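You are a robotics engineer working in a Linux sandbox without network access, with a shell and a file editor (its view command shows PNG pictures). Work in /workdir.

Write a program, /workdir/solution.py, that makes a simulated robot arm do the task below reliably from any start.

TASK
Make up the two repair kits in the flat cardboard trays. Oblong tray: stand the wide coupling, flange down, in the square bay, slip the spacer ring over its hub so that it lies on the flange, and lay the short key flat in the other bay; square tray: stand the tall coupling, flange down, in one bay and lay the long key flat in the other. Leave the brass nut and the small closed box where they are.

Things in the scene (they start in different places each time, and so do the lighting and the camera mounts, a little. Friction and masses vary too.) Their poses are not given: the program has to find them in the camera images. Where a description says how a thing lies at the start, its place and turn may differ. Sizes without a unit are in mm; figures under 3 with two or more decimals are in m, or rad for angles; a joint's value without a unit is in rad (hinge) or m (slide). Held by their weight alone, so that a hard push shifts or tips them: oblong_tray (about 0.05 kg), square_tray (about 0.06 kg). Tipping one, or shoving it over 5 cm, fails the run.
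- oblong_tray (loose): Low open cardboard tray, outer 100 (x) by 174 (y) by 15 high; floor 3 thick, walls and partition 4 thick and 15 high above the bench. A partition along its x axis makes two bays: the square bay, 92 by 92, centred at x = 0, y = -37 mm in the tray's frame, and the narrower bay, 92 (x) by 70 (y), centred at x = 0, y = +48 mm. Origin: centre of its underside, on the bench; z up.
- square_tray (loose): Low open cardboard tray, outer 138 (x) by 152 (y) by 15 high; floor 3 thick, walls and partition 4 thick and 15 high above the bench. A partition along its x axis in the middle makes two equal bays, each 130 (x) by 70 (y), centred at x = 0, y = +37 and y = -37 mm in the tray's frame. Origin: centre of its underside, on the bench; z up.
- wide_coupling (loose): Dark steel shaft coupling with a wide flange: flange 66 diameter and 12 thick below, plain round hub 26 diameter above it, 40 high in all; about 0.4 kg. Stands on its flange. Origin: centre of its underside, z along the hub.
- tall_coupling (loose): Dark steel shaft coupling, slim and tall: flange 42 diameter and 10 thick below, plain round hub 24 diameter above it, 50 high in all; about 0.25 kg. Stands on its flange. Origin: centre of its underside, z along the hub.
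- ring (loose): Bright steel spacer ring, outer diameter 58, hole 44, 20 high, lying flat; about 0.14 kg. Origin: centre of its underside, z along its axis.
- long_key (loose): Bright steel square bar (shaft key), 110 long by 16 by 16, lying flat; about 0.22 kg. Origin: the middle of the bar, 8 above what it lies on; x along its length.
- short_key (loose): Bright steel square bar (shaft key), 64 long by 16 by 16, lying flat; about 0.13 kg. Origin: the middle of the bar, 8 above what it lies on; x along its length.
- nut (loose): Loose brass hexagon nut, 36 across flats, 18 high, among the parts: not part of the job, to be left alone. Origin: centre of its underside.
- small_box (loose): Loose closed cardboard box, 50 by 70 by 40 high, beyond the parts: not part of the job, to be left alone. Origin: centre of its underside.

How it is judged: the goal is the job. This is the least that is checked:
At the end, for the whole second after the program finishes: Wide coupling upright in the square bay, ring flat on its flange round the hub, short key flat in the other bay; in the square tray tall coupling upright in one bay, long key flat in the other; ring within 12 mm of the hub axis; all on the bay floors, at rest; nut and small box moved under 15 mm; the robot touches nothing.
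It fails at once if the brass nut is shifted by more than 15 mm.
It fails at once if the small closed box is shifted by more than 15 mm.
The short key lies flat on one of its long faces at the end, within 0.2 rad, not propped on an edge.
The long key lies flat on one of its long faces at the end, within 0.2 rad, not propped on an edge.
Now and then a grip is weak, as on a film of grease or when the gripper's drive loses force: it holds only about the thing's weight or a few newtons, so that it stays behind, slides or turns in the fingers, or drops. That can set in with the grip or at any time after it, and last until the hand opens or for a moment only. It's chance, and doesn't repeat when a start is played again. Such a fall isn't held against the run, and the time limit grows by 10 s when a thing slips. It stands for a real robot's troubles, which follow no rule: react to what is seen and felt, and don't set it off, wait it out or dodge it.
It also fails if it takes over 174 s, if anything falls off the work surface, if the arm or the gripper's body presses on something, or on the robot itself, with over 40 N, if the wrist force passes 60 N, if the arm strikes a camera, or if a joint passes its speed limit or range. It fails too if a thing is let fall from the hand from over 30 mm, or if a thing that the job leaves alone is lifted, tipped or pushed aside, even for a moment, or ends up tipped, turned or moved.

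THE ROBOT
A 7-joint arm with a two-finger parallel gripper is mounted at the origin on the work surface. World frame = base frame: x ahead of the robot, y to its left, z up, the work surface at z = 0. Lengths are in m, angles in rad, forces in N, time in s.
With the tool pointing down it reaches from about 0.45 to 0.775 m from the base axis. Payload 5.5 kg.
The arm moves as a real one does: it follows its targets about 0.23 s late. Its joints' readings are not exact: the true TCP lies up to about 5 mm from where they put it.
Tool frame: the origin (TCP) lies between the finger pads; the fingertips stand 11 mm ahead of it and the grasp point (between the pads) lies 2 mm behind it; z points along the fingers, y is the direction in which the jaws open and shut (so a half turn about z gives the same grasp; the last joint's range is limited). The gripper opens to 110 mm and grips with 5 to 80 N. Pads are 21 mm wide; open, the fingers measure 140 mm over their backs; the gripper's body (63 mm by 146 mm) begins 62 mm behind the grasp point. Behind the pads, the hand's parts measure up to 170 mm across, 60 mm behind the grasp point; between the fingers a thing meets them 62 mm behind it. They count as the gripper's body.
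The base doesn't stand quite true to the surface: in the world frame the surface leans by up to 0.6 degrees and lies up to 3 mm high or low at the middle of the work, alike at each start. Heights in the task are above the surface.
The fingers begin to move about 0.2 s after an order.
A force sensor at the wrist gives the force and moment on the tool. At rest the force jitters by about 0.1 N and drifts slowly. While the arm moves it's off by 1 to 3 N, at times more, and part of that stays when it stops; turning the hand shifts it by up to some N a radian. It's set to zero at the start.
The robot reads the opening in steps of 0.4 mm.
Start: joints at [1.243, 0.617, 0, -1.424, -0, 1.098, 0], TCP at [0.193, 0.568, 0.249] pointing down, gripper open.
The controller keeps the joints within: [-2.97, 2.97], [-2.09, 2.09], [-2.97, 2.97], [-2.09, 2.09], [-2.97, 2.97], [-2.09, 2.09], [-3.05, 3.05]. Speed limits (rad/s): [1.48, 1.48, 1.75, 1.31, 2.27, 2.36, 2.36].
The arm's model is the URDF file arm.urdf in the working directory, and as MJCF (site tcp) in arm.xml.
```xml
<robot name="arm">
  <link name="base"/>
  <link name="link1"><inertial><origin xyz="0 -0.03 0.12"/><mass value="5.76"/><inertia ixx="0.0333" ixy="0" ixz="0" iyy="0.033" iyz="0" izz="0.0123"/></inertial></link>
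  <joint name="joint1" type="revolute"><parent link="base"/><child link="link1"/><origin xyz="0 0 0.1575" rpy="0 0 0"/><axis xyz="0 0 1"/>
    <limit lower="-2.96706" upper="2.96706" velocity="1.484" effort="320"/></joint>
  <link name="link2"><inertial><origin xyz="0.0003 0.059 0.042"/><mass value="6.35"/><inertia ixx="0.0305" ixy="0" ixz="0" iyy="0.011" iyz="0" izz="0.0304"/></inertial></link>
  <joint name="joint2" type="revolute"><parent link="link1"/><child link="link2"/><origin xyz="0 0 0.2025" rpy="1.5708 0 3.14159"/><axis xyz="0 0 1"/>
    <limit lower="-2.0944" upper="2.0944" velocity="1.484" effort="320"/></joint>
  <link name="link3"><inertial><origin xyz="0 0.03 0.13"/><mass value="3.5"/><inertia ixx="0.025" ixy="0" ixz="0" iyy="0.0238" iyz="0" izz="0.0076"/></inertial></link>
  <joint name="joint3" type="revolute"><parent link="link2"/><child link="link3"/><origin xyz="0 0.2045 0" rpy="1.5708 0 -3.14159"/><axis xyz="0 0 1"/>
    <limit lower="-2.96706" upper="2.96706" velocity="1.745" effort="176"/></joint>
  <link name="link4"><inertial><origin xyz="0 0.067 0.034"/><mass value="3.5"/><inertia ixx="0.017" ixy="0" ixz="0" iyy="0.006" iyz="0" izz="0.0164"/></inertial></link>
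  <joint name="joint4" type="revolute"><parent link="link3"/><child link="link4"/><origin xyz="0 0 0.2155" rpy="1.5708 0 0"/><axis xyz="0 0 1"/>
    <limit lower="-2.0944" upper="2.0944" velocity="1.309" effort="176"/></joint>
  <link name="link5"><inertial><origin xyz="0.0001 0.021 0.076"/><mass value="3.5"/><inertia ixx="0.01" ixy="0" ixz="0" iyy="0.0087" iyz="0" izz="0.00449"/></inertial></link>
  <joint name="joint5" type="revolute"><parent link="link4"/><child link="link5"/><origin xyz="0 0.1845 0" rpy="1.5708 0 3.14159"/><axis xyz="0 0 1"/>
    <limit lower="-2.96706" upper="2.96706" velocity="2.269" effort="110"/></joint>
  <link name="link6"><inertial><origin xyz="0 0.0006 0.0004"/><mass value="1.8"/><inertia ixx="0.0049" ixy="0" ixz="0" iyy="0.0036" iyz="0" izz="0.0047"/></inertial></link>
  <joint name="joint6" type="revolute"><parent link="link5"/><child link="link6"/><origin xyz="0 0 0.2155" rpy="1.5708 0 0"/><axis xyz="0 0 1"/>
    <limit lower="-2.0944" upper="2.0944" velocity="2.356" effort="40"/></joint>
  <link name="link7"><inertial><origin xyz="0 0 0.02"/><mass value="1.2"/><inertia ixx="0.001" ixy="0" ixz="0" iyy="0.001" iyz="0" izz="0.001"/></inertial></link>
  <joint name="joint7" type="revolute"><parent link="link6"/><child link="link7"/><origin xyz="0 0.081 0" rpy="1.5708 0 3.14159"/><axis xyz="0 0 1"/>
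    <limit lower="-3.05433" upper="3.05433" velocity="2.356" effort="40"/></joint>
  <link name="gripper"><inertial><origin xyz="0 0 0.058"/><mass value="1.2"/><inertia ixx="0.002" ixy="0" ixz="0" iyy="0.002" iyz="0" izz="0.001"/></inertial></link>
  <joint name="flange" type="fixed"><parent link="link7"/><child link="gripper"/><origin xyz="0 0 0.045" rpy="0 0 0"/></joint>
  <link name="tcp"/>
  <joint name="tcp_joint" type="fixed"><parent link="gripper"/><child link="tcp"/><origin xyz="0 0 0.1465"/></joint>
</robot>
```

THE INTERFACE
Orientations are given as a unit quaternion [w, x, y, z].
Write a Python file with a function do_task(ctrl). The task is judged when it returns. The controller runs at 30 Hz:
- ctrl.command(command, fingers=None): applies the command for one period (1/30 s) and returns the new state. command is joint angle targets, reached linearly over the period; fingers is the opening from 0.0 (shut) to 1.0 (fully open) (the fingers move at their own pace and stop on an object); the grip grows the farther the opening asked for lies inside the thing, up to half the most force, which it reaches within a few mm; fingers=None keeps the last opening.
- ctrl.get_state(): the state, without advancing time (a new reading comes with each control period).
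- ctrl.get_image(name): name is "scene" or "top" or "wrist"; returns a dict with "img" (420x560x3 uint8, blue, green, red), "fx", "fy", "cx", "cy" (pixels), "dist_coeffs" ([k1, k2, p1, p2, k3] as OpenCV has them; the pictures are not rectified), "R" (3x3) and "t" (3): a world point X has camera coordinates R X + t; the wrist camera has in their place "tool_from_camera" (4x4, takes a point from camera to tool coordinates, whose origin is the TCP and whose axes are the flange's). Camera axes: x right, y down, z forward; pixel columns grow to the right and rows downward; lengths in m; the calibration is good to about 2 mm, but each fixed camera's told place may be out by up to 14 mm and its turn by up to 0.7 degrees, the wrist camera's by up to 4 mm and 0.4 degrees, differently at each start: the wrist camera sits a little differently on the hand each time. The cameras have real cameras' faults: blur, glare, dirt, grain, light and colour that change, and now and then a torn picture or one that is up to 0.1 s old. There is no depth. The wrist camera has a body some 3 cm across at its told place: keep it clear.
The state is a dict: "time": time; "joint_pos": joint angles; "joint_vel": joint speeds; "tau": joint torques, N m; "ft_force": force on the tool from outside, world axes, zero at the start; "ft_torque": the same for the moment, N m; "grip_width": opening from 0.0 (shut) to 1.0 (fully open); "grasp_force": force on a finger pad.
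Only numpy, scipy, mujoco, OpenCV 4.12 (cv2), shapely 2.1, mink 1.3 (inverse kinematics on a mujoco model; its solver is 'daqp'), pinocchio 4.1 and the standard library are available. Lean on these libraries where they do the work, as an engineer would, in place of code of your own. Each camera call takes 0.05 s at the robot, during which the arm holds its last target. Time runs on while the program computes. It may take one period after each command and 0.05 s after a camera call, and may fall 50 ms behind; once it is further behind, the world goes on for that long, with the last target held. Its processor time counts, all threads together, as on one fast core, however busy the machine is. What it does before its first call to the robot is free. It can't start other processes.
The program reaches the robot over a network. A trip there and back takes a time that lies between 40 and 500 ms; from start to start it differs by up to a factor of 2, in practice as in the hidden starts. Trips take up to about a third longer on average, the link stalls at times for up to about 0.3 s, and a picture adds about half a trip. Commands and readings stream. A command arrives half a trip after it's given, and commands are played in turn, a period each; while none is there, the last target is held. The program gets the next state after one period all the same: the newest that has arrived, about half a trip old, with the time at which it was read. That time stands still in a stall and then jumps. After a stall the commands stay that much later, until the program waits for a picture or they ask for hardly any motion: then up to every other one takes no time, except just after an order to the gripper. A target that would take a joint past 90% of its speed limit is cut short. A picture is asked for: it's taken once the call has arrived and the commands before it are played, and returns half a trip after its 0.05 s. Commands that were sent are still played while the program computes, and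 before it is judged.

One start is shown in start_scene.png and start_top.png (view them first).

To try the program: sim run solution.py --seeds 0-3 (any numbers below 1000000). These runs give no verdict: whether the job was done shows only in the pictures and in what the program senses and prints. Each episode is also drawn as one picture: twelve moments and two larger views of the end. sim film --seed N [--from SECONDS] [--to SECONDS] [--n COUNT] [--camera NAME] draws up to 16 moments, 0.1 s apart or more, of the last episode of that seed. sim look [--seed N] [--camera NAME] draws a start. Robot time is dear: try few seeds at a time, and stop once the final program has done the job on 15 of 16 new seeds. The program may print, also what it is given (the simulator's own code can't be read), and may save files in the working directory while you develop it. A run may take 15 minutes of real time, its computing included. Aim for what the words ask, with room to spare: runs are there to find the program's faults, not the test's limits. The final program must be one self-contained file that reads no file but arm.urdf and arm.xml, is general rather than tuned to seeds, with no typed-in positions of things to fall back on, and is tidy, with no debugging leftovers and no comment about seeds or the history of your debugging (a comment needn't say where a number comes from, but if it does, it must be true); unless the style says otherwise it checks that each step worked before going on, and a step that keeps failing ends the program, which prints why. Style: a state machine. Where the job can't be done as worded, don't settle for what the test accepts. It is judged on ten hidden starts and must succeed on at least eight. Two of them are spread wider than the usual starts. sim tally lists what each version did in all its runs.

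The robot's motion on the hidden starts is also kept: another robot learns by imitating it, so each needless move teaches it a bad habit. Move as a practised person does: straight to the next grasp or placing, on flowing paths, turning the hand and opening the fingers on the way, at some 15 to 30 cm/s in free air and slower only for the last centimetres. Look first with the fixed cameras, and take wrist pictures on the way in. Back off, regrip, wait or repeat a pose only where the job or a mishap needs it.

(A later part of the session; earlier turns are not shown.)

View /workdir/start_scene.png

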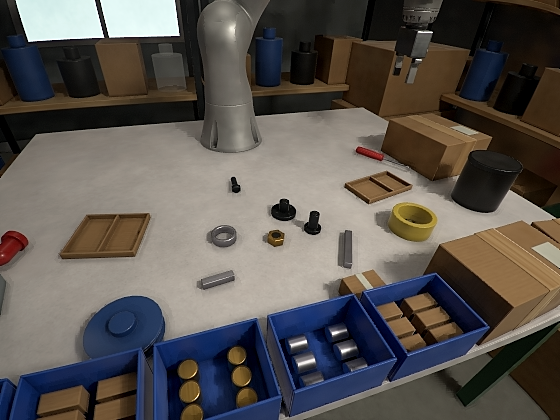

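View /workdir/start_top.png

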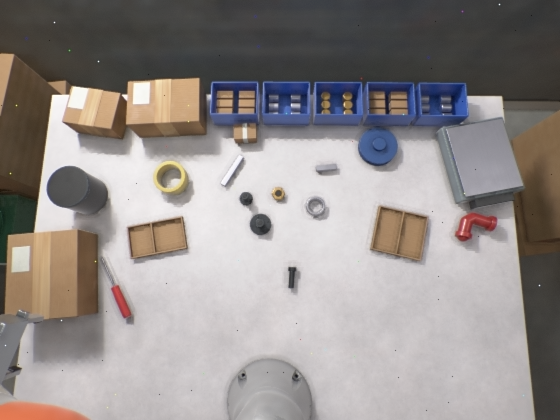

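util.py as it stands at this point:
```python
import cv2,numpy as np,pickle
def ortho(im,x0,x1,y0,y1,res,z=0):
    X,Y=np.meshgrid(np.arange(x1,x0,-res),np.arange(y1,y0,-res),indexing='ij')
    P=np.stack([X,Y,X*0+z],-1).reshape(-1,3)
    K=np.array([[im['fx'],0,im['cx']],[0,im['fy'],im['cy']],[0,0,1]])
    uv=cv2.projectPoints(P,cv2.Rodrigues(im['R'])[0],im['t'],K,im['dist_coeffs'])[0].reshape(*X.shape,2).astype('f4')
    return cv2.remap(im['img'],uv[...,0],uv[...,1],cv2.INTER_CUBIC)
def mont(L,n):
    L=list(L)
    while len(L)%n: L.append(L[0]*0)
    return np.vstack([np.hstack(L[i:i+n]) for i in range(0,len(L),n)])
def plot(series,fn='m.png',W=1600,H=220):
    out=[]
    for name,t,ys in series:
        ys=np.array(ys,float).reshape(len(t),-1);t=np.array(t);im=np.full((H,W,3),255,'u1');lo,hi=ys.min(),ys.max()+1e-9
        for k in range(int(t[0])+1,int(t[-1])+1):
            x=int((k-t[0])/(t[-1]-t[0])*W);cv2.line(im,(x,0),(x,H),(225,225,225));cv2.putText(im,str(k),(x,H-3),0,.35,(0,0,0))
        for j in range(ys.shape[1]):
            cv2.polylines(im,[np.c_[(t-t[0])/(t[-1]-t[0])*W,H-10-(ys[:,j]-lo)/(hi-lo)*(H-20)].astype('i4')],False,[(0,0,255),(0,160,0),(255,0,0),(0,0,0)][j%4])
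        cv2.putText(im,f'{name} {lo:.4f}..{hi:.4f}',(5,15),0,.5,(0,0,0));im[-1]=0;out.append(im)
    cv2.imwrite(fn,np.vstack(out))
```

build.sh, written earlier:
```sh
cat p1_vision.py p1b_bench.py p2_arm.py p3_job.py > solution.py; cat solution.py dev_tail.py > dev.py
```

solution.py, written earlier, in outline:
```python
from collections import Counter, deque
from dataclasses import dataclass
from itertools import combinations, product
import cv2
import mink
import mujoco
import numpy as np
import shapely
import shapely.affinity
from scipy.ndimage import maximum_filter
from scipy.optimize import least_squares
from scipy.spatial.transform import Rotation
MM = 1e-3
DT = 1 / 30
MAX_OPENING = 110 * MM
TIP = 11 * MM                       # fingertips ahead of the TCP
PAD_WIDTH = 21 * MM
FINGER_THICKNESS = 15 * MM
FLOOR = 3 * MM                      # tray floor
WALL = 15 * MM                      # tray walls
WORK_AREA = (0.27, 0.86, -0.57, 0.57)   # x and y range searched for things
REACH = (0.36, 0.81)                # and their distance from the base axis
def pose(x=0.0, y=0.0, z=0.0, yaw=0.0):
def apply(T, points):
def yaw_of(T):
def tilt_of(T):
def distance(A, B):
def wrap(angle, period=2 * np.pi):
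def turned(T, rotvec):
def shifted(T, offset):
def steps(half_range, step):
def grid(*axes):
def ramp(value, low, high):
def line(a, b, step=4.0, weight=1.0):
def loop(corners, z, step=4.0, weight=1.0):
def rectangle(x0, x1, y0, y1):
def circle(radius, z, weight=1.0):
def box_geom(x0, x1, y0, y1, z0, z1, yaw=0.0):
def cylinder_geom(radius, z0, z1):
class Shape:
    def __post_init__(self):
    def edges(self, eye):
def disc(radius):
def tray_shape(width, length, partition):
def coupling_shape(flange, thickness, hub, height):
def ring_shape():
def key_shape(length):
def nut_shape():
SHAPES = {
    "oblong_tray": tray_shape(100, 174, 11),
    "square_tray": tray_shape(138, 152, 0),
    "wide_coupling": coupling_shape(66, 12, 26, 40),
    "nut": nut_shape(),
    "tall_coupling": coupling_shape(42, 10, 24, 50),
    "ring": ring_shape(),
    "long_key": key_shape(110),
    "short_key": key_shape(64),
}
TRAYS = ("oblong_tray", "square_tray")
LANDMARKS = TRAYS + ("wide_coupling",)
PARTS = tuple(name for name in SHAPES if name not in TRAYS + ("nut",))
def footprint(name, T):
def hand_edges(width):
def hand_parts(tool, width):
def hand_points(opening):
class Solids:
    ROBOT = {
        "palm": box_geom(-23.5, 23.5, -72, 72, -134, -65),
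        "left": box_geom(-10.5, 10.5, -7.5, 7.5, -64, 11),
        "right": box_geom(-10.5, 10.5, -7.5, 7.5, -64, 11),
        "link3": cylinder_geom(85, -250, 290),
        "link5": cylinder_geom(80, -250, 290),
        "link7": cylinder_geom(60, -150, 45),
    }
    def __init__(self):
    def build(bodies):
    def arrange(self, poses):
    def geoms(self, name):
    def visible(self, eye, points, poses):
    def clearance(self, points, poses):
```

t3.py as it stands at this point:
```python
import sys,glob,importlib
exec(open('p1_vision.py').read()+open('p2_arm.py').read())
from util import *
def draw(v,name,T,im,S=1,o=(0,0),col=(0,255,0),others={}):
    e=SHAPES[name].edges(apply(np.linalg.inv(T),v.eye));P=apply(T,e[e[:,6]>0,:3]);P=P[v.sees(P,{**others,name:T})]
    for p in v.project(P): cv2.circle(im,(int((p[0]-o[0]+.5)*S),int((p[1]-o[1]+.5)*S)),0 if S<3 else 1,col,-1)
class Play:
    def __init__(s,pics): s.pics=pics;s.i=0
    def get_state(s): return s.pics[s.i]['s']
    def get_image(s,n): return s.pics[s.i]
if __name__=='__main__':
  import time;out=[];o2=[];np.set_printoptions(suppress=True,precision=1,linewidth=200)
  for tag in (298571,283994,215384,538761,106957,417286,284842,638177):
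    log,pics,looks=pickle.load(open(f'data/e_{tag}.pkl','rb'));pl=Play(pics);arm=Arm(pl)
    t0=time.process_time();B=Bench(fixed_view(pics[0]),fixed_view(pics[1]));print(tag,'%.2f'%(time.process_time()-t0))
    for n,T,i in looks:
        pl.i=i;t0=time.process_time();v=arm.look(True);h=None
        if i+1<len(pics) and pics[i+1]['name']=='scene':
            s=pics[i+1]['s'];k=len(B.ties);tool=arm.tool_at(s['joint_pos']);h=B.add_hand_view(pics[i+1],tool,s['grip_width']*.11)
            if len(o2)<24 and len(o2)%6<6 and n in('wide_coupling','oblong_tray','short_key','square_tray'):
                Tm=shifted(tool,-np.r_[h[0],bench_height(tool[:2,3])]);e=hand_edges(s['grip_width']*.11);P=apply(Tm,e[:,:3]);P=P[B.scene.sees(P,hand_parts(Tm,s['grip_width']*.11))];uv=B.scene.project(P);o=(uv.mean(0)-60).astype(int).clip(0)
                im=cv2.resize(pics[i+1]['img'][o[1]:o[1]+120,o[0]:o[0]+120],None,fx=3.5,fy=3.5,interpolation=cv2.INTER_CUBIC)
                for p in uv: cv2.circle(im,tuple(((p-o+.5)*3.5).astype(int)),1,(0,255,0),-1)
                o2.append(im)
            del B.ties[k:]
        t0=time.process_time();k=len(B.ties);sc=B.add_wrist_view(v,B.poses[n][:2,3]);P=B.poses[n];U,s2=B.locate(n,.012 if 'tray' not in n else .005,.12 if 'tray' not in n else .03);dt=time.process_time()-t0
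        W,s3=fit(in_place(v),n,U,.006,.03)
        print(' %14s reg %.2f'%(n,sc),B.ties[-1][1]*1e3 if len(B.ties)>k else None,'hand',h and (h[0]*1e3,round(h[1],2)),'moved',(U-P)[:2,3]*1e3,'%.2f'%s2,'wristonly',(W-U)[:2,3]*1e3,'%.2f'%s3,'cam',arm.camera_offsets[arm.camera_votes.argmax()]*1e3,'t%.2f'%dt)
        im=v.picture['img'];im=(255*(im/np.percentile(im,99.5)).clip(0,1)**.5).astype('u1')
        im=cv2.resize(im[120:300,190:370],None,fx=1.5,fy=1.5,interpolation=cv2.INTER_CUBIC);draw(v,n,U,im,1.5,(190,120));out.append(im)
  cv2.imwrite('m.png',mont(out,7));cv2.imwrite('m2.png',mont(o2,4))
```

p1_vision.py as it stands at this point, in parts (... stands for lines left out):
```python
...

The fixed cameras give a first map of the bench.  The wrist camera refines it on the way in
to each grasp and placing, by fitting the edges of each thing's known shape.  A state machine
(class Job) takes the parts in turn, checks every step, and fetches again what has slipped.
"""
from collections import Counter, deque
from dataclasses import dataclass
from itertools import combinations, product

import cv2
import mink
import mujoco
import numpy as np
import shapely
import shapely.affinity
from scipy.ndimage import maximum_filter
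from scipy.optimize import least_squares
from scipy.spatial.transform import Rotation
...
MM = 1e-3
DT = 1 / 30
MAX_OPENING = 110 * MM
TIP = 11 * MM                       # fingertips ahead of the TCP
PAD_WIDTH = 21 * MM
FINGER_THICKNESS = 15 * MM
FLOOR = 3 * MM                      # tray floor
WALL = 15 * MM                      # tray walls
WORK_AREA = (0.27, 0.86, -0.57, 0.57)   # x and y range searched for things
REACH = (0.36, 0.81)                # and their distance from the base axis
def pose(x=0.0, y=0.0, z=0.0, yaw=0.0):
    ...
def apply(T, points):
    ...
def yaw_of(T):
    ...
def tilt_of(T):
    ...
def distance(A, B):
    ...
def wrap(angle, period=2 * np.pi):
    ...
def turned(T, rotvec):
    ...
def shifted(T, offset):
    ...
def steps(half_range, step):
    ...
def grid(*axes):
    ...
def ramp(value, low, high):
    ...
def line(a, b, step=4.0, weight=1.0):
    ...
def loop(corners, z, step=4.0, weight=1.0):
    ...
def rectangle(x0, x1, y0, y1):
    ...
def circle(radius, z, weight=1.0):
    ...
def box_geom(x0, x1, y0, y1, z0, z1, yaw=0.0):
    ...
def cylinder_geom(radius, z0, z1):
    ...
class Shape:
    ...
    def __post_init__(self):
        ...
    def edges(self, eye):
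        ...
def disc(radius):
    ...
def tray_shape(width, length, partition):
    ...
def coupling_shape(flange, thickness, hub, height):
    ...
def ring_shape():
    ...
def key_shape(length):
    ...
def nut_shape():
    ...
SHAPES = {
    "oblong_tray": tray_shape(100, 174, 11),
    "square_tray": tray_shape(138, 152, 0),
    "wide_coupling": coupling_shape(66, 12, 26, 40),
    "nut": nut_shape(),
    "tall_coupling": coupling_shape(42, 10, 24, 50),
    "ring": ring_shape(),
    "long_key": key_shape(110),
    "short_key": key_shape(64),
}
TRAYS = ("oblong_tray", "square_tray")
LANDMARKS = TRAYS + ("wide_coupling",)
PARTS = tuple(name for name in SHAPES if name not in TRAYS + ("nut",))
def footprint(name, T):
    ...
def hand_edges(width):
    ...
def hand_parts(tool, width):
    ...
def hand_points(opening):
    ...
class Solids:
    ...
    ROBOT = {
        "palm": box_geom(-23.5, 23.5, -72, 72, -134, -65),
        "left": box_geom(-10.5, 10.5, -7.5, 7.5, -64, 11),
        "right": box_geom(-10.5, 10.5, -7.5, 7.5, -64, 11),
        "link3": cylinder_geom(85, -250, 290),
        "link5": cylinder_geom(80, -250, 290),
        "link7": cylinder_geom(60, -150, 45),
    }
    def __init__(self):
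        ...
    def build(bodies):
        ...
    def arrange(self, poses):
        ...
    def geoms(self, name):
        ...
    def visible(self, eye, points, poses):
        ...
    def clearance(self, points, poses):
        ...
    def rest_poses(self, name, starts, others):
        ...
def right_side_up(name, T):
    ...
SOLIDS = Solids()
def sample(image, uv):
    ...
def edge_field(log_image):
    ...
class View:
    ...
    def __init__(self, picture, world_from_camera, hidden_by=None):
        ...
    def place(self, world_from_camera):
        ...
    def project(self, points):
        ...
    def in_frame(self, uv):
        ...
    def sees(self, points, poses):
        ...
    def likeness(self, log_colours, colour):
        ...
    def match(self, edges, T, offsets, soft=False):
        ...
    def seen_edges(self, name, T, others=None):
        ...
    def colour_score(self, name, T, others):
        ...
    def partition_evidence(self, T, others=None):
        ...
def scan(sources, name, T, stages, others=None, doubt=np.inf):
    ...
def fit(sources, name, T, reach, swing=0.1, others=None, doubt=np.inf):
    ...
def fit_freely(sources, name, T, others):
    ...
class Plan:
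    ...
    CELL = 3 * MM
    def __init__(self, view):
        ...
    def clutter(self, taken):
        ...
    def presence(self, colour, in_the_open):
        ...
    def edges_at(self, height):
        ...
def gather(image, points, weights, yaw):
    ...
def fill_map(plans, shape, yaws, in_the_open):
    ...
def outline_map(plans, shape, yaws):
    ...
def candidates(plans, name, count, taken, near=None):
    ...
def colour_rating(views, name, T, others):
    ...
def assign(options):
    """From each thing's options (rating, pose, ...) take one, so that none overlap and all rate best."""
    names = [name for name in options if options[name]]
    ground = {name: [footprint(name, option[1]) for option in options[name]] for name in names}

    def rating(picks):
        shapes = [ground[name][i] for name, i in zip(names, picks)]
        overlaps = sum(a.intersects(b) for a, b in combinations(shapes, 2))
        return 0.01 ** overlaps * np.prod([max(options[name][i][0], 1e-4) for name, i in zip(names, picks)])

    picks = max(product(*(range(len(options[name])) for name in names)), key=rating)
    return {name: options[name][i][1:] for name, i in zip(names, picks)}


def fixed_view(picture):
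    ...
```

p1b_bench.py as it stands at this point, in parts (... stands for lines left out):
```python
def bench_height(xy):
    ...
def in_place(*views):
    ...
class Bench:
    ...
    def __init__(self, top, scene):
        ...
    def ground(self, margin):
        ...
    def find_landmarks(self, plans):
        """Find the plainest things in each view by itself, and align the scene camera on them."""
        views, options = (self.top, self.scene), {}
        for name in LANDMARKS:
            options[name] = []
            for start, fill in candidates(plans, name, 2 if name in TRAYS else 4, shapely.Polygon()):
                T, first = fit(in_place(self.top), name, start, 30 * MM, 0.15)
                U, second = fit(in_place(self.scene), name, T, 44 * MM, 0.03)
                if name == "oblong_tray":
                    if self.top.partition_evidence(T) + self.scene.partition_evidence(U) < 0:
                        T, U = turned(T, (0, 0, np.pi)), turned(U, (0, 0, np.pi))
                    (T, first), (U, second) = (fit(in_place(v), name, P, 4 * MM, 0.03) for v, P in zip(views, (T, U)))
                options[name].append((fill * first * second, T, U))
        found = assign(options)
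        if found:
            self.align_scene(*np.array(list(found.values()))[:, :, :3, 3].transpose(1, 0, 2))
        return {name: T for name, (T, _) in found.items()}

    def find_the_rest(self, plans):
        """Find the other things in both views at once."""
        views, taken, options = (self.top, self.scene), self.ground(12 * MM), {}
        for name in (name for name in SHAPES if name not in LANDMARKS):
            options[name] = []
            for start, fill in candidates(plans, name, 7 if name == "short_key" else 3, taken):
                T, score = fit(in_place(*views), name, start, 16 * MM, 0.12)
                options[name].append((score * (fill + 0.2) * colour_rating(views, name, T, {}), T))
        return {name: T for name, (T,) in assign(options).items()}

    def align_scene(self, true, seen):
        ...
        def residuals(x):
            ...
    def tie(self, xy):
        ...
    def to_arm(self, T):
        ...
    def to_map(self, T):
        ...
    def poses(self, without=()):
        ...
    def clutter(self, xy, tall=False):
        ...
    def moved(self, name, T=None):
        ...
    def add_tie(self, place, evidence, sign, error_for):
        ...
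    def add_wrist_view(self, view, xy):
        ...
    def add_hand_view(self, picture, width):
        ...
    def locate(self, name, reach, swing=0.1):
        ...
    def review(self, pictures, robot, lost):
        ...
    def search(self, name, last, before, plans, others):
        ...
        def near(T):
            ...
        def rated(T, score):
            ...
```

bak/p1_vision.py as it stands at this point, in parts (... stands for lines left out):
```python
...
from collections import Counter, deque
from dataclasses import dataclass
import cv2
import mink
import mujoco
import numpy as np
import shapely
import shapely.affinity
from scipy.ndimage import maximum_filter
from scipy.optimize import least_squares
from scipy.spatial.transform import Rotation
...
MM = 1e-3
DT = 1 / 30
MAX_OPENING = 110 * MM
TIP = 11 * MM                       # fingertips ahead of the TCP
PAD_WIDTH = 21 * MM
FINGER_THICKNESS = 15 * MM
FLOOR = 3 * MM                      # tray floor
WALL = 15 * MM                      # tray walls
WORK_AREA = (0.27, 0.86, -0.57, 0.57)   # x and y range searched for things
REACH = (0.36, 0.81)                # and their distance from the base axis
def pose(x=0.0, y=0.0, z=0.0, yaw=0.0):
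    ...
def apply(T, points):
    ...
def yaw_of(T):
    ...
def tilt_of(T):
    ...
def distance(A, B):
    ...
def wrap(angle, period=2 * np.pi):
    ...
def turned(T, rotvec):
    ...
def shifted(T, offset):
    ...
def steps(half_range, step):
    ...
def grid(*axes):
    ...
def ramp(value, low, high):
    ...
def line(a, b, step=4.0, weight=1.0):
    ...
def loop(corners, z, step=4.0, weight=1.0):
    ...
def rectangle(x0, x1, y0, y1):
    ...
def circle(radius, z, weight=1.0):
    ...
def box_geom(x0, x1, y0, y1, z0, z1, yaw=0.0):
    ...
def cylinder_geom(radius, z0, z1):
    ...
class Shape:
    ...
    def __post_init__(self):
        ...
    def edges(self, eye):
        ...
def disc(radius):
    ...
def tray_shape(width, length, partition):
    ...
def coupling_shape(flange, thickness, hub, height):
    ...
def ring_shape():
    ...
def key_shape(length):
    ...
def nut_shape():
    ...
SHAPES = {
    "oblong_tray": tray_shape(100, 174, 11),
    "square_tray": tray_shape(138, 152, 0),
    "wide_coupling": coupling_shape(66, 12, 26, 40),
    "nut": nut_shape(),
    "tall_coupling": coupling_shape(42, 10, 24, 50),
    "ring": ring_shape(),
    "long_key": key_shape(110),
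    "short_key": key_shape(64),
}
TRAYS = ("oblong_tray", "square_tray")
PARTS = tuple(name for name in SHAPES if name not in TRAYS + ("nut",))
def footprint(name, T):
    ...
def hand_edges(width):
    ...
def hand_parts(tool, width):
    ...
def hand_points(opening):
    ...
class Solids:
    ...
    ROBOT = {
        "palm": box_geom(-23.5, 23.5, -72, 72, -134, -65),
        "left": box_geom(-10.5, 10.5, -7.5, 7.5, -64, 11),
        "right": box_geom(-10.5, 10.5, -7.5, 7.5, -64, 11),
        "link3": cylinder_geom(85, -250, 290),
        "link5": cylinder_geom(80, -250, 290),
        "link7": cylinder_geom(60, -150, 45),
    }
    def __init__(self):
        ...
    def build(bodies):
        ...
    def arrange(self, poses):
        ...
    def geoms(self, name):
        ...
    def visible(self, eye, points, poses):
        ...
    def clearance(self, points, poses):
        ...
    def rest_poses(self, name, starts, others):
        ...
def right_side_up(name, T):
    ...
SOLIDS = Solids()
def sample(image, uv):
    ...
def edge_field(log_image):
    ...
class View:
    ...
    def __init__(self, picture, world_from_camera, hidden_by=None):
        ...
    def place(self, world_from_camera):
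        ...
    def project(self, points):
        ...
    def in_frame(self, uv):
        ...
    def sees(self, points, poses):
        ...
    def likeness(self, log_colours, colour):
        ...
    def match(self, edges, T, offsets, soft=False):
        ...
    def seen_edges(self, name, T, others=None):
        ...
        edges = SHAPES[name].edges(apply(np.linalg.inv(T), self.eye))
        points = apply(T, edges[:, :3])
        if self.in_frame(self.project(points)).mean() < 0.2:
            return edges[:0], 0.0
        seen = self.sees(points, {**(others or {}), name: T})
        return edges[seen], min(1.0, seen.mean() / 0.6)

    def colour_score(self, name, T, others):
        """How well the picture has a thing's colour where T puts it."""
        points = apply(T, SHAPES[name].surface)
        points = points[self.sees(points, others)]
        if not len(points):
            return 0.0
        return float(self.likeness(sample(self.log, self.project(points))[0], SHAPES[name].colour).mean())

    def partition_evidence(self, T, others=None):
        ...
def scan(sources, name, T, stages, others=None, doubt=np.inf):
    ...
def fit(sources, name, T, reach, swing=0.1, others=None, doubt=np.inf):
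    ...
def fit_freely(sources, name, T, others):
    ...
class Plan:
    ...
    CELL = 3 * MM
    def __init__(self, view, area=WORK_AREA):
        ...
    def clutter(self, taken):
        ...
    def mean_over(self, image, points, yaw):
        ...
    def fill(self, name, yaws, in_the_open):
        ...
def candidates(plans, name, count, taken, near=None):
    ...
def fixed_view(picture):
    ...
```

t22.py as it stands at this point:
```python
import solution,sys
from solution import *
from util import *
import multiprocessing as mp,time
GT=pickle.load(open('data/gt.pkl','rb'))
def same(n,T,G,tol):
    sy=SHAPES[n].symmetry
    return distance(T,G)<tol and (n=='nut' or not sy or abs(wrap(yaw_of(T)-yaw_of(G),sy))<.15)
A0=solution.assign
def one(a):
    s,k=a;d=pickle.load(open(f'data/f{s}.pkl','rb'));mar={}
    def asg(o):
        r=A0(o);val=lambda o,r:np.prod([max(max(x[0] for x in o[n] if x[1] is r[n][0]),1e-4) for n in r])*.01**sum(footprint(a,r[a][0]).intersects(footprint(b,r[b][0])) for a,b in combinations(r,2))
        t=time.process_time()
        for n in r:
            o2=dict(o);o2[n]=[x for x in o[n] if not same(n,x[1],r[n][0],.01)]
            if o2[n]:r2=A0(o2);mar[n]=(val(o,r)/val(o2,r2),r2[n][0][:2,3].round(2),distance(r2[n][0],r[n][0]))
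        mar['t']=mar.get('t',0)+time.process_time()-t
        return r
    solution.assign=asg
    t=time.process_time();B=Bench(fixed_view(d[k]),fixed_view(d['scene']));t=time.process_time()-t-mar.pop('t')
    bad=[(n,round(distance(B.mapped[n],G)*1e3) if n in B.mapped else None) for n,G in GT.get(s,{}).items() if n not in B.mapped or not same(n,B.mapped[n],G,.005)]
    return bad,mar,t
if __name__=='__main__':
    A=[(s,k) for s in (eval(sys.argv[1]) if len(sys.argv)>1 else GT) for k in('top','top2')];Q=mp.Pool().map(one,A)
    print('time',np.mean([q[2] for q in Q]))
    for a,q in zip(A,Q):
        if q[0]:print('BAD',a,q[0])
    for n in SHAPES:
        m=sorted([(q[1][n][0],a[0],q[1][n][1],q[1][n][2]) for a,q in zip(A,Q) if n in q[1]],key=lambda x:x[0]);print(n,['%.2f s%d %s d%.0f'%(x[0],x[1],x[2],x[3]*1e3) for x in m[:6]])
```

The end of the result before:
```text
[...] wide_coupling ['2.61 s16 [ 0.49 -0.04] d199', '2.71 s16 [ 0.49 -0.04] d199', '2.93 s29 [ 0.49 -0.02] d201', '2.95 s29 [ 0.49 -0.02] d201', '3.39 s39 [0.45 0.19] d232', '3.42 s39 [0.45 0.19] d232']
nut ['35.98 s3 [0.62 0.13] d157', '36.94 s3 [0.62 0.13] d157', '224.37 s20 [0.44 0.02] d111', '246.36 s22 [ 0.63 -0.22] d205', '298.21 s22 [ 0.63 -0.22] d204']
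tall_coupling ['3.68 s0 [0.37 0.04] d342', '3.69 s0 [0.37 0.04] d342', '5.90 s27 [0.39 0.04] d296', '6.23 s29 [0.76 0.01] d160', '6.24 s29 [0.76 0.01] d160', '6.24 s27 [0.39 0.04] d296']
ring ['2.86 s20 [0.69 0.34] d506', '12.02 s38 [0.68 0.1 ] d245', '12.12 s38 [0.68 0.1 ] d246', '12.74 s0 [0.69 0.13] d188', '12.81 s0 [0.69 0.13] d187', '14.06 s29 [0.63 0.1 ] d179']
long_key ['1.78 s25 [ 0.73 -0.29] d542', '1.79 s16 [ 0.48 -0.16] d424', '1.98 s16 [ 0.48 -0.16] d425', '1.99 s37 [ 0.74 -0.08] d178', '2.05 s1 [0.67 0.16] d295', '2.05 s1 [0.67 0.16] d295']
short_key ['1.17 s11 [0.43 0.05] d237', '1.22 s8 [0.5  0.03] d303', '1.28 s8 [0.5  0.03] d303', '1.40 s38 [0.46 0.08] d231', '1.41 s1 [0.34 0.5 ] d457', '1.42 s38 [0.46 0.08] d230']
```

```bash
cd /workdir && cat > t23.py <<'E'
from t3 import draw
import solution,sys,time
from solution import *
from util import *
np.set_printoptions(precision=2,suppress=True)
A0=solution.assign;out=[]
for s,n in eval(sys.argv[1]):
    d=pickle.load(open(f'data/f{s}.pkl','rb'));O={}
    def asg(o):O.update(o);return A0(o)
    solution.assign=asg;t=time.process_time();B=Bench(fixed_view(d['top']),fixed_view(d['scene']));print(s,n,time.process_time()-t)
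    row=[]
    for x in sorted(O[n],key=lambda x:-x[0]):
        T=x[1];V=(B.top,B.scene);print('   %.3f'%x[0],T[:2,3],'e',np.array([fit(in_place(v),n,T,.0006,.005)[1] for v in V]),'c',np.array([v.colour_score(n,T,{}) for v in V]))
    for x in [(0,B.mapped[n])]+[x for x in sorted(O[n],key=lambda x:-x[0]) if x[1] is not B.mapped[n] and (n!='short_key' or distance(x[1],B.mapped['long_key'])>.05)][:2]+[(0,B.mapped[n])]*2:
        for v in V:
            h=60 if 'tray' in n else 30;o=(v.project(x[1][:3,3])-h).astype(int).clip(0,[560-2*h,420-2*h]);im=cv2.resize(v.picture['img'][o[1]:o[1]+2*h,o[0]:o[0]+2*h],(300,300),interpolation=cv2.INTER_CUBIC);draw(v,n,x[1],im,150/h,o);row.append(im)
    out.append(np.hstack(row[:6]))
cv2.imwrite('m.png',np.vstack(out))
E
python t23.py "[(3,'short_key'),(11,'short_key'),(8,'short_key'),(38,'short_key'),(38,'ring'),(16,'oblong_tray')]"
```

View /workdir/m.png

```text
3 short_key 2.4717648389999995
   0.228 [ 0.47 -0.  ] e [0.51 0.12] c [0.75 1.  ]
   0.223 [0.69 0.01] e [0.3  0.35] c [1. 1.]
   0.219 [ 0.71 -0.03] e [0.36 0.39] c [1. 1.]
   0.103 [ 0.63 -0.13] e [0.27 0.11] c [0.7  0.99]
   0.094 [ 0.68 -0.15] e [0.21 0.2 ] c [1.   0.96]
   0.089 [ 0.65 -0.16] e [0.22 0.15] c [0.86 1.  ]
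   0.078 [ 0.67 -0.11] e [0.2  0.16] c [0.66 0.96]
11 short_key 2.331564597
   0.239 [ 0.52 -0.03] e [0.27 0.38] c [1. 1.]
   0.200 [ 0.56 -0.01] e [0.22 0.39] c [1. 1.]
   0.116 [ 0.63 -0.08] e [0.22 0.39] c [1. 1.]
   0.094 [ 0.44 -0.  ] e [0.15 0.16] c [0.84 1.  ]
   0.052 [ 0.41 -0.01] e [0.17 0.1 ] c [0.65 1.  ]
8 short_key 2.430164401
   0.248 [ 0.63 -0.08] e [0.27 0.48] c [1. 1.]
   0.193 [ 0.66 -0.23] e [0.46 0.35] c [1. 1.]
   0.158 [0.5  0.03] e [0.21 0.21] c [1. 1.]
   0.152 [ 0.64 -0.04] e [0.28 0.44] c [1. 1.]
   0.134 [0.45 0.06] e [0.19 0.16] c [0.96 1.  ]
   0.109 [0.46 0.03] e [0.21 0.17] c [0.82 1.  ]
   0.107 [0.45 0.08] e [0.2  0.07] c [1. 1.]
38 short_key 2.477315770999999
   0.266 [0.69 0.04] e [0.37 0.36] c [1. 1.]
   0.241 [0.68 0.08] e [0.37 0.34] c [1. 1.]
   0.169 [ 0.58 -0.12] e [0.56 0.18] c [0.59 1.  ]
   0.119 [0.46 0.08] e [0.21 0.15] c [1. 1.]
   0.073 [0.41 0.05] e [0.12 0.18] c [0.82 0.95]
   0.062 [0.56 0.05] e [0.16 0.12] c [1. 1.]
   0.026 [ 0.4  -0.01] e [0.58 0.3 ] c [0.07 0.69]
38 ring 2.4829513169999995
   0.129 [0.57 0.01] e [0.28 0.14] c [0.89 1.  ]
   0.101 [0.44 0.05] e [0.27 0.25] c [0.61 0.9 ]
   0.044 [0.68 0.1 ] e [0.09 0.11] c [0.93 0.98]
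16 oblong_tray 2.4603397959999995
   0.047 [0.42 0.23] e [0.29 0.3 ] c [0.79 0.96]
   0.018 [0.4  0.57] e [0.15 0.21] c [0.97 0.95]
```

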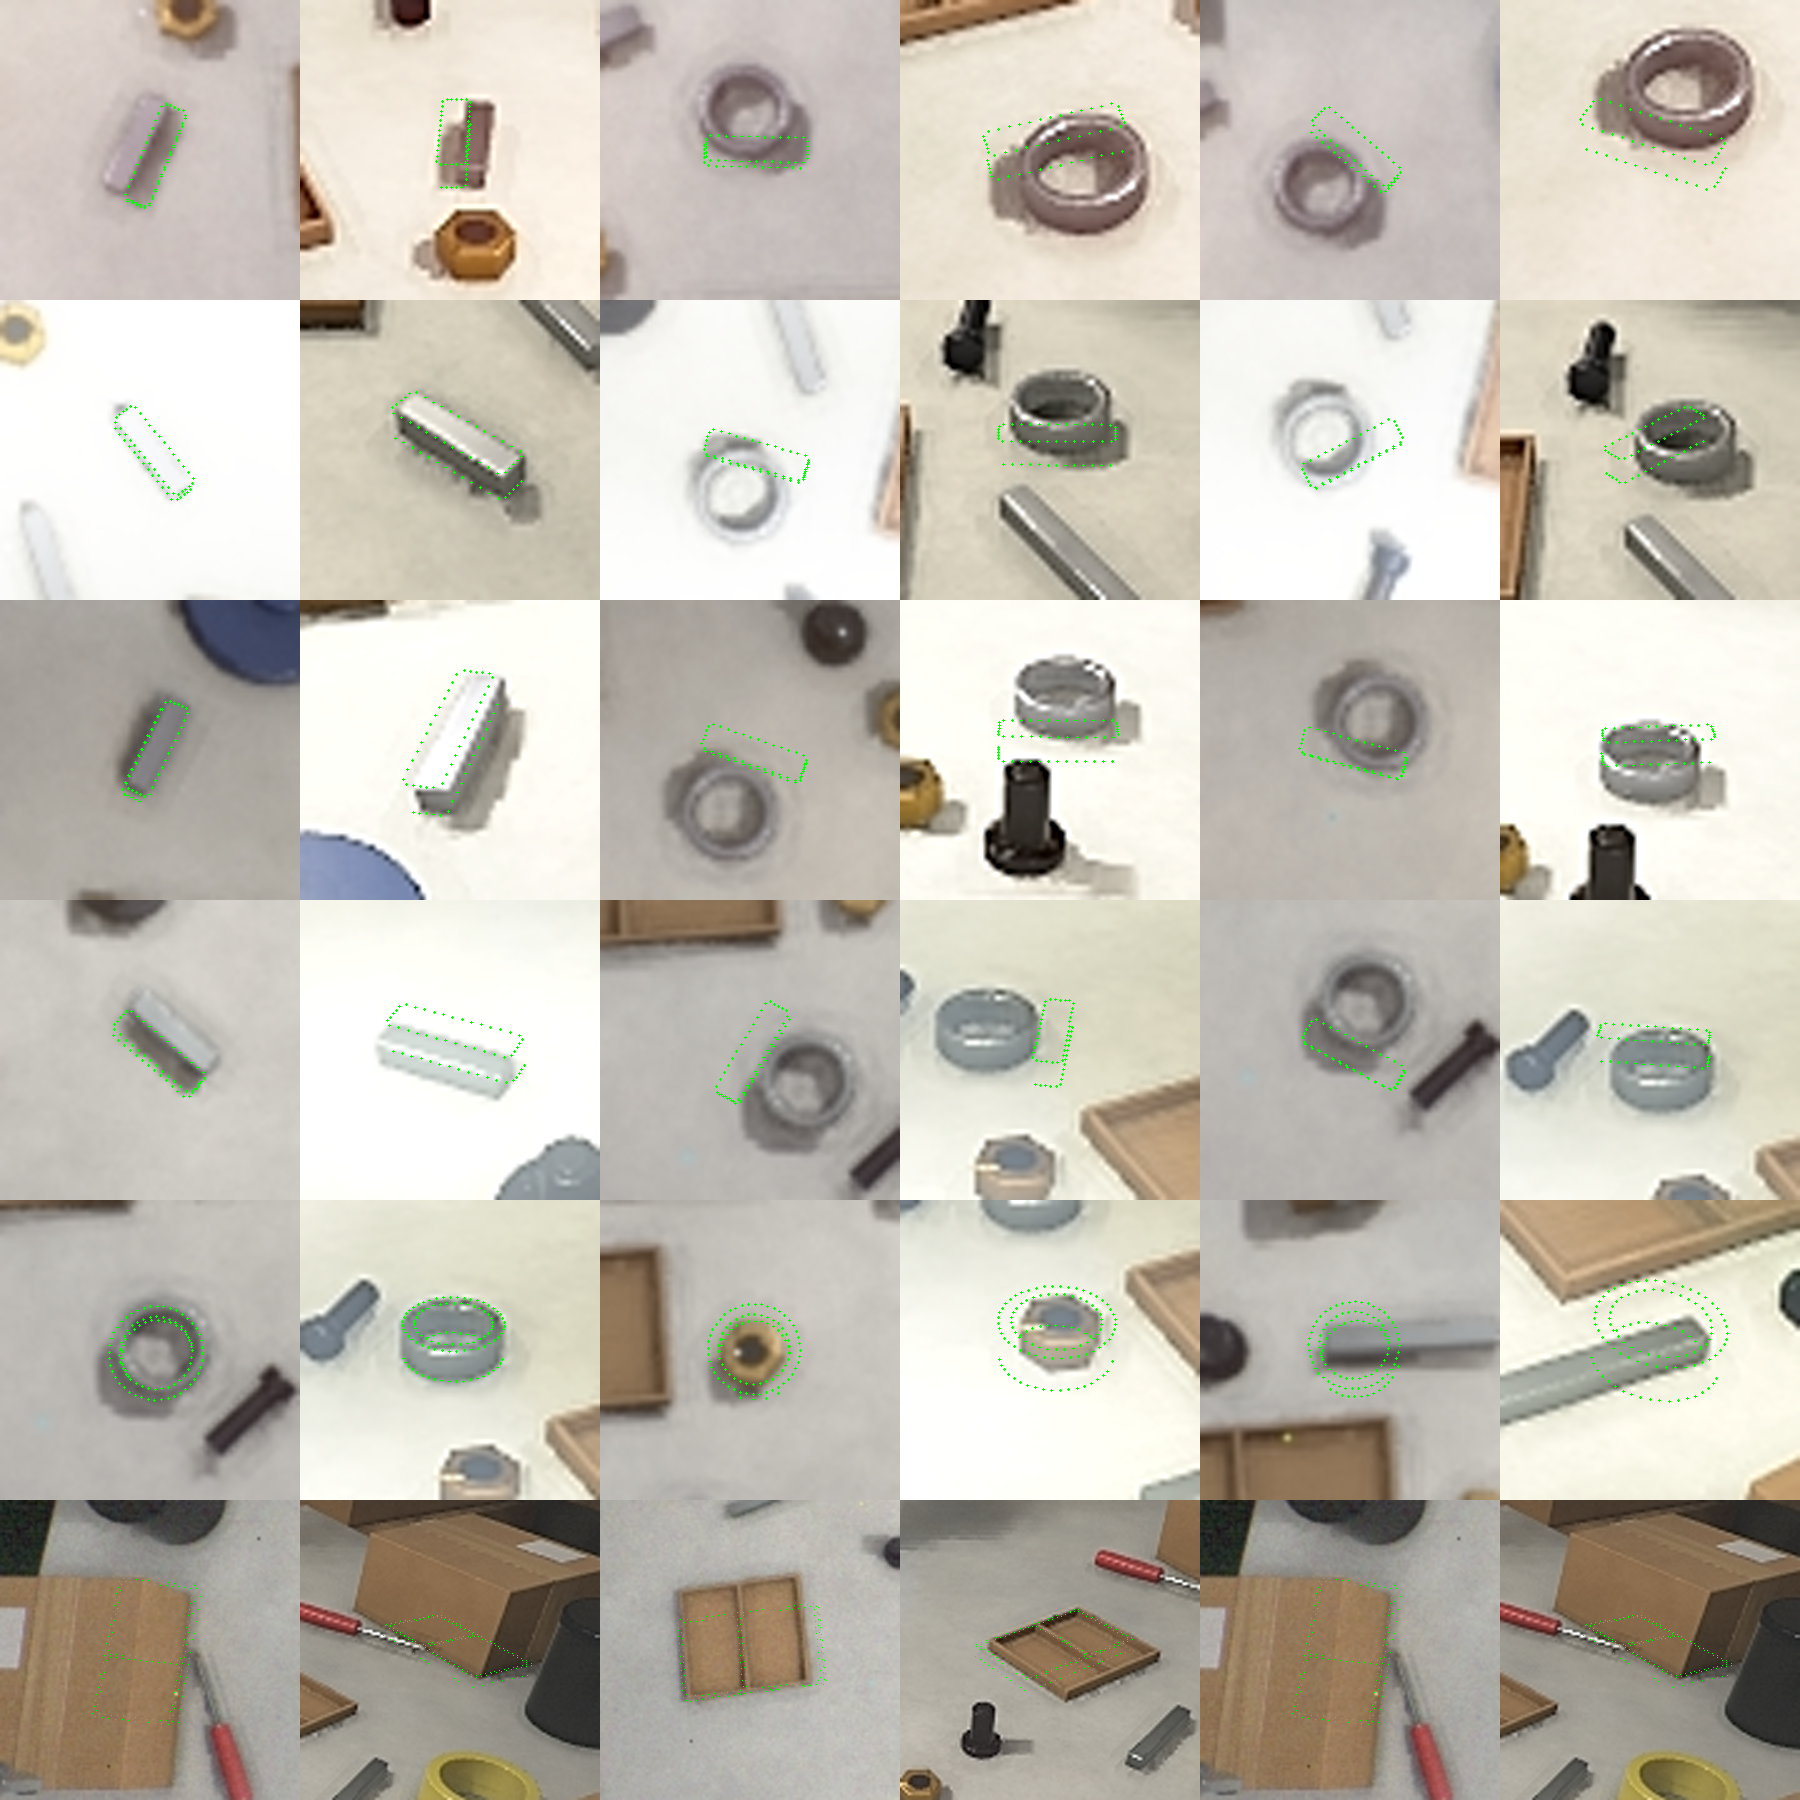

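```bash
cd /workdir && python - <<'E'
def sub(f,a,b):
    s=open(f).read();assert s.count(a)==1,(f,a,s.count(a));open(f,'w').write(s.replace(a,b))
sub('p1_vision.py','''    ground = {name: [footprint(name, option[1]) for option in options[name]] for name in names}

    def rating(picks):
        shapes = [ground[name][i] for name, i in zip(names, picks)]
        overlaps = sum(a.intersects(b) for a, b in combinations(shapes, 2))
        return 0.01 ** overlaps * np.prod([max(options[name][i][0], 1e-4) for name, i in zip(names, picks)])

    picks = max(product(*(range(len(options[name])) for name in names)), key=rating)
    return {name: options[name][i][1:] for name, i in zip(names, picks)}
''','''    ground = [np.array([footprint(name, option[1]) for option in options[name]]) for name in names]
    picks = grid(*(np.arange(len(g)) for g in ground)).T
    total = np.prod([np.maximum([option[0] for option in options[name]], 1e-4)[i]
                     for name, i in zip(names, picks)], axis=0)
    for (a, i), (b, j) in combinations(zip(ground, picks), 2):
        total[shapely.dwithin(a[:, None], b, 10 * MM)[i, j]] *= 0.1
    return {name: options[name][i][1:] for name, i in zip(names, picks[:, total.argmax()])}
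''')
sub('p1_vision.py','import combinations, product','import combinations')
sub('p1_vision.py','so that none overlap and all rate best','so that all lie apart and rate best')
sub('p1_vision.py','''    names = [name for name in options if options[name]]
''','''    names = [name for name in options if options[name]]
    if not names:
        return {}
''')
sub('p1b_bench.py','2 if name in TRAYS else 4, shapely','3, shapely')
sub('p1b_bench.py','''        views, taken, options = (self.top, self.scene), self.ground(12 * MM), {}
        for name in (name for name in SHAPES if name not in LANDMARKS):
            options[name] = []
            for start, fill in candidates(plans, name, 7 if name == "short_key" else 3, taken):
                T, score = fit(in_place(*views), name, start, 16 * MM, 0.12)
                options[name].append((score * (fill + 0.2) * colour_rating(views, name, T, {}), T))
        return {name: T for name, (T,) in assign(options).items()}
''','''        views, taken = (self.top, self.scene), self.ground(12 * MM)

        def rated(name, start, reach):
            T, _ = fit(in_place(*views), name, start, reach, 0.12)
            evidence = [max(view.evidence(name, T), 0) for view in views]
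            return np.sqrt(np.prod(evidence)) * colour_rating(views, name, T, {}), T

        options = {}
        for name in (name for name in SHAPES if name not in LANDMARKS):
            starts = candidates(plans, name, 7 if name == "short_key" else 3, taken)
            fits = [rated(name, start, 16 * MM) for start, _ in starts]
            options[name] = [(rating * (fill + 0.2), T) for (rating, T), (_, fill) in zip(fits, starts)]
        found = {name: T for name, (T,) in assign(options).items()}
        for name in found.keys() & {"long_key", "short_key"}:       # a key's shadow looks much like it
            fits = [rated(name, found[name] @ pose(y=y), 6 * MM) for y in steps(14 * MM, 14 * MM)]
            found[name] = max(fits, key=lambda f: f[0])[1]
        return found
''')
sub('p1_vision.py','''    def colour_score(self''','''    def evidence(self, name, T):
        """The mean evidence for a thing's edges at T."""
        edges, share = self.seen_edges(name, T)
        return float(self.match(edges, T, np.zeros((1, 3)))[0]) if share else 0.0

    def colour_score(self''')
sub('t22.py',"*.01**sum(footprint(a,r[a][0]).intersects(footprint(b,r[b][0]))","*.1**sum(footprint(a,r[a][0]).distance(footprint(b,r[b][0]))<.01")
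E
sh build.sh; python t22.py; python - <<'E'
from solution import *
import pickle,cProfile,pstats
d=pickle.load(open('data/f3.pkl','rb'));cProfile.run("Bench(fixed_view(d['top']),fixed_view(d['scene']))",'/tmp/p');pstats.Stats('/tmp/p').sort_stats('cumtime').print_stats(22)
E
```

```text
time 3.9730221862613635
BAD (11, 'top') [('short_key', 2)]
BAD (11, 'top2') [('short_key', 2)]
BAD (14, 'top') [('oblong_tray', 8), ('short_key', 5)]
BAD (16, 'top') [('oblong_tray', 979)]
BAD (16, 'top2') [('oblong_tray', 979)]
BAD (25, 'top') [('long_key', 6)]
BAD (25, 'top2') [('long_key', 5)]
BAD (33, 'top') [('short_key', 6)]
BAD (33, 'top2') [('short_key', 6)]
BAD (38, 'top') [('ring', 8)]
BAD (38, 'top2') [('ring', 7)]
BAD (39, 'top') [('ring', 9)]
BAD (39, 'top2') [('oblong_tray', 7), ('ring', 8), ('short_key', 6)]
oblong_tray ['1.03 s16 [0.4  0.57] d1', '1.05 s16 [0.4  0.57] d5', '7.11 s36 [0.31 0.57] d302', '7.16 s21 [0.39 0.41] d57', '7.17 s21 [0.39 0.41] d57', '7.51 s23 [0.41 0.57] d392']
square_tray ['1.50 s16 [ 0.43 -0.4 ] d647', '1.61 s16 [ 0.43 -0.4 ] d647', '1.73 s103 [0.52 0.32] d18', '1.76 s103 [0.52 0.32] d17', '1.90 s22 [0.48 0.28] d9', '1.93 s22 [0.48 0.28] d9']
wide_coupling ['2.61 s16 [ 0.49 -0.04] d199', '2.71 s16 [ 0.49 -0.04] d199', '2.93 s29 [ 0.49 -0.02] d201', '2.95 s29 [ 0.49 -0.02] d201', '3.39 s39 [0.45 0.19] d232', '3.42 s39 [0.45 0.19] d232']
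nut ['45.68 s3 [0.62 0.13] d157', '46.97 s3 [0.62 0.13] d157', '250.55 s22 [ 0.63 -0.22] d205', '306.54 s22 [ 0.63 -0.22] d204', '370.71 s20 [0.44 0.02] d111']
tall_coupling ['3.72 s0 [0.37 0.04] d342', '3.72 s0 [0.37 0.04] d342', '6.41 s27 [0.39 0.04] d296', '6.72 s27 [0.39 0.04] d296', '6.73 s29 [0.76 0.01] d160', '6.74 s29 [0.76 0.01] d160']
ring ['3.09 s20 [0.69 0.34] d506', '8.25 s38 [0.57 0.01] d135', '8.26 s38 [0.57 0.01] d135', '11.86 s14 [0.58 0.01] d120', '12.87 s16 [ 0.62 -0.02] d128', '13.42 s29 [0.57 0.  ] d76']
long_key ['1.63 s25 [ 0.73 -0.29] d542', '1.78 s16 [ 0.48 -0.16] d424', '1.97 s16 [ 0.48 -0.16] d425', '2.02 s25 [ 0.64 -0.11] d344', '2.02 s100 [ 0.36 -0.05] d297', '2.09 s37 [ 0.74 -0.08] d178']
short_key ['1.47 s1 [0.34 0.5 ] d457', '1.50 s1 [0.34 0.5 ] d457', '1.78 s16 [0.64 0.22] d421', '1.92 s28 [ 0.62 -0.53] d487', '1.97 s16 [0.63 0.22] d421', '2.00 s37 [0.62 0.46] d541']
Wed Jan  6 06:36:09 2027    /tmp/p

         180321 function calls (180149 primitive calls) in 1.581 seconds

   Ordered by: cumulative time
   List reduced from 429 to 22 due to restriction <22>

   ncalls  tottime  percall  cumtime  percall filename:lineno(function)
        8    0.006    0.001    0.956    0.119 /workdir/solution.py:585(candidates)
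      250    0.007    0.000    0.855    0.003 /workdir/solution.py:557(gather)
      250    0.828    0.003    0.828    0.003 {filter2D}
        8    0.004    0.000    0.625    0.078 /workdir/solution.py:566(fill_map)
      5/3    0.000    0.000    0.577    0.192 /workdir/solution.py:679(<genexpr>)
      9/4    0.000    0.000    0.467    0.117 /workdir/solution.py:493(fit)
       52    0.008    0.000    0.465    0.009 /workdir/solution.py:469(scan)
      780    0.079    0.000    0.370    0.000 /workdir/solution.py:420(match)
      208    0.001    0.000    0.369    0.002 {built-in method builtins.sum}
      252    0.002    0.000    0.368    0.001 /workdir/solution.py:485(<genexpr>)
        3    0.003    0.001    0.293    0.098 /workdir/solution.py:573(outline_map)
      847    0.001    0.000    0.200    0.000 /workdir/solution.py:346(sample)
      847    0.199    0.000    0.199    0.000 {remap}
      118    0.002    0.000    0.101    0.001 /workdir/solution.py:434(seen_edges)
     1176    0.044    0.000    0.096    0.000 /workdir/solution.py:390(project)
      174    0.002    0.000    0.091    0.001 /workdir/solution.py:404(sees)
      174    0.009    0.000    0.059    0.000 /workdir/solution.py:288(visible)
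        3    0.006    0.002    0.049    0.016 /workdir/solution.py:516(__init__)
        6    0.006    0.001    0.035    0.006 /workdir/solution.py:551(edges_at)
    21908    0.033    0.000    0.033    0.000 {built-in method mujoco._functions.mj_ray}
     2984    0.030    0.000    0.030    0.000 {method 'reduce' of 'numpy.ufunc' objects}
     2537    0.029    0.000    0.029    0.000 /workdir/solution.py:42(apply)
```

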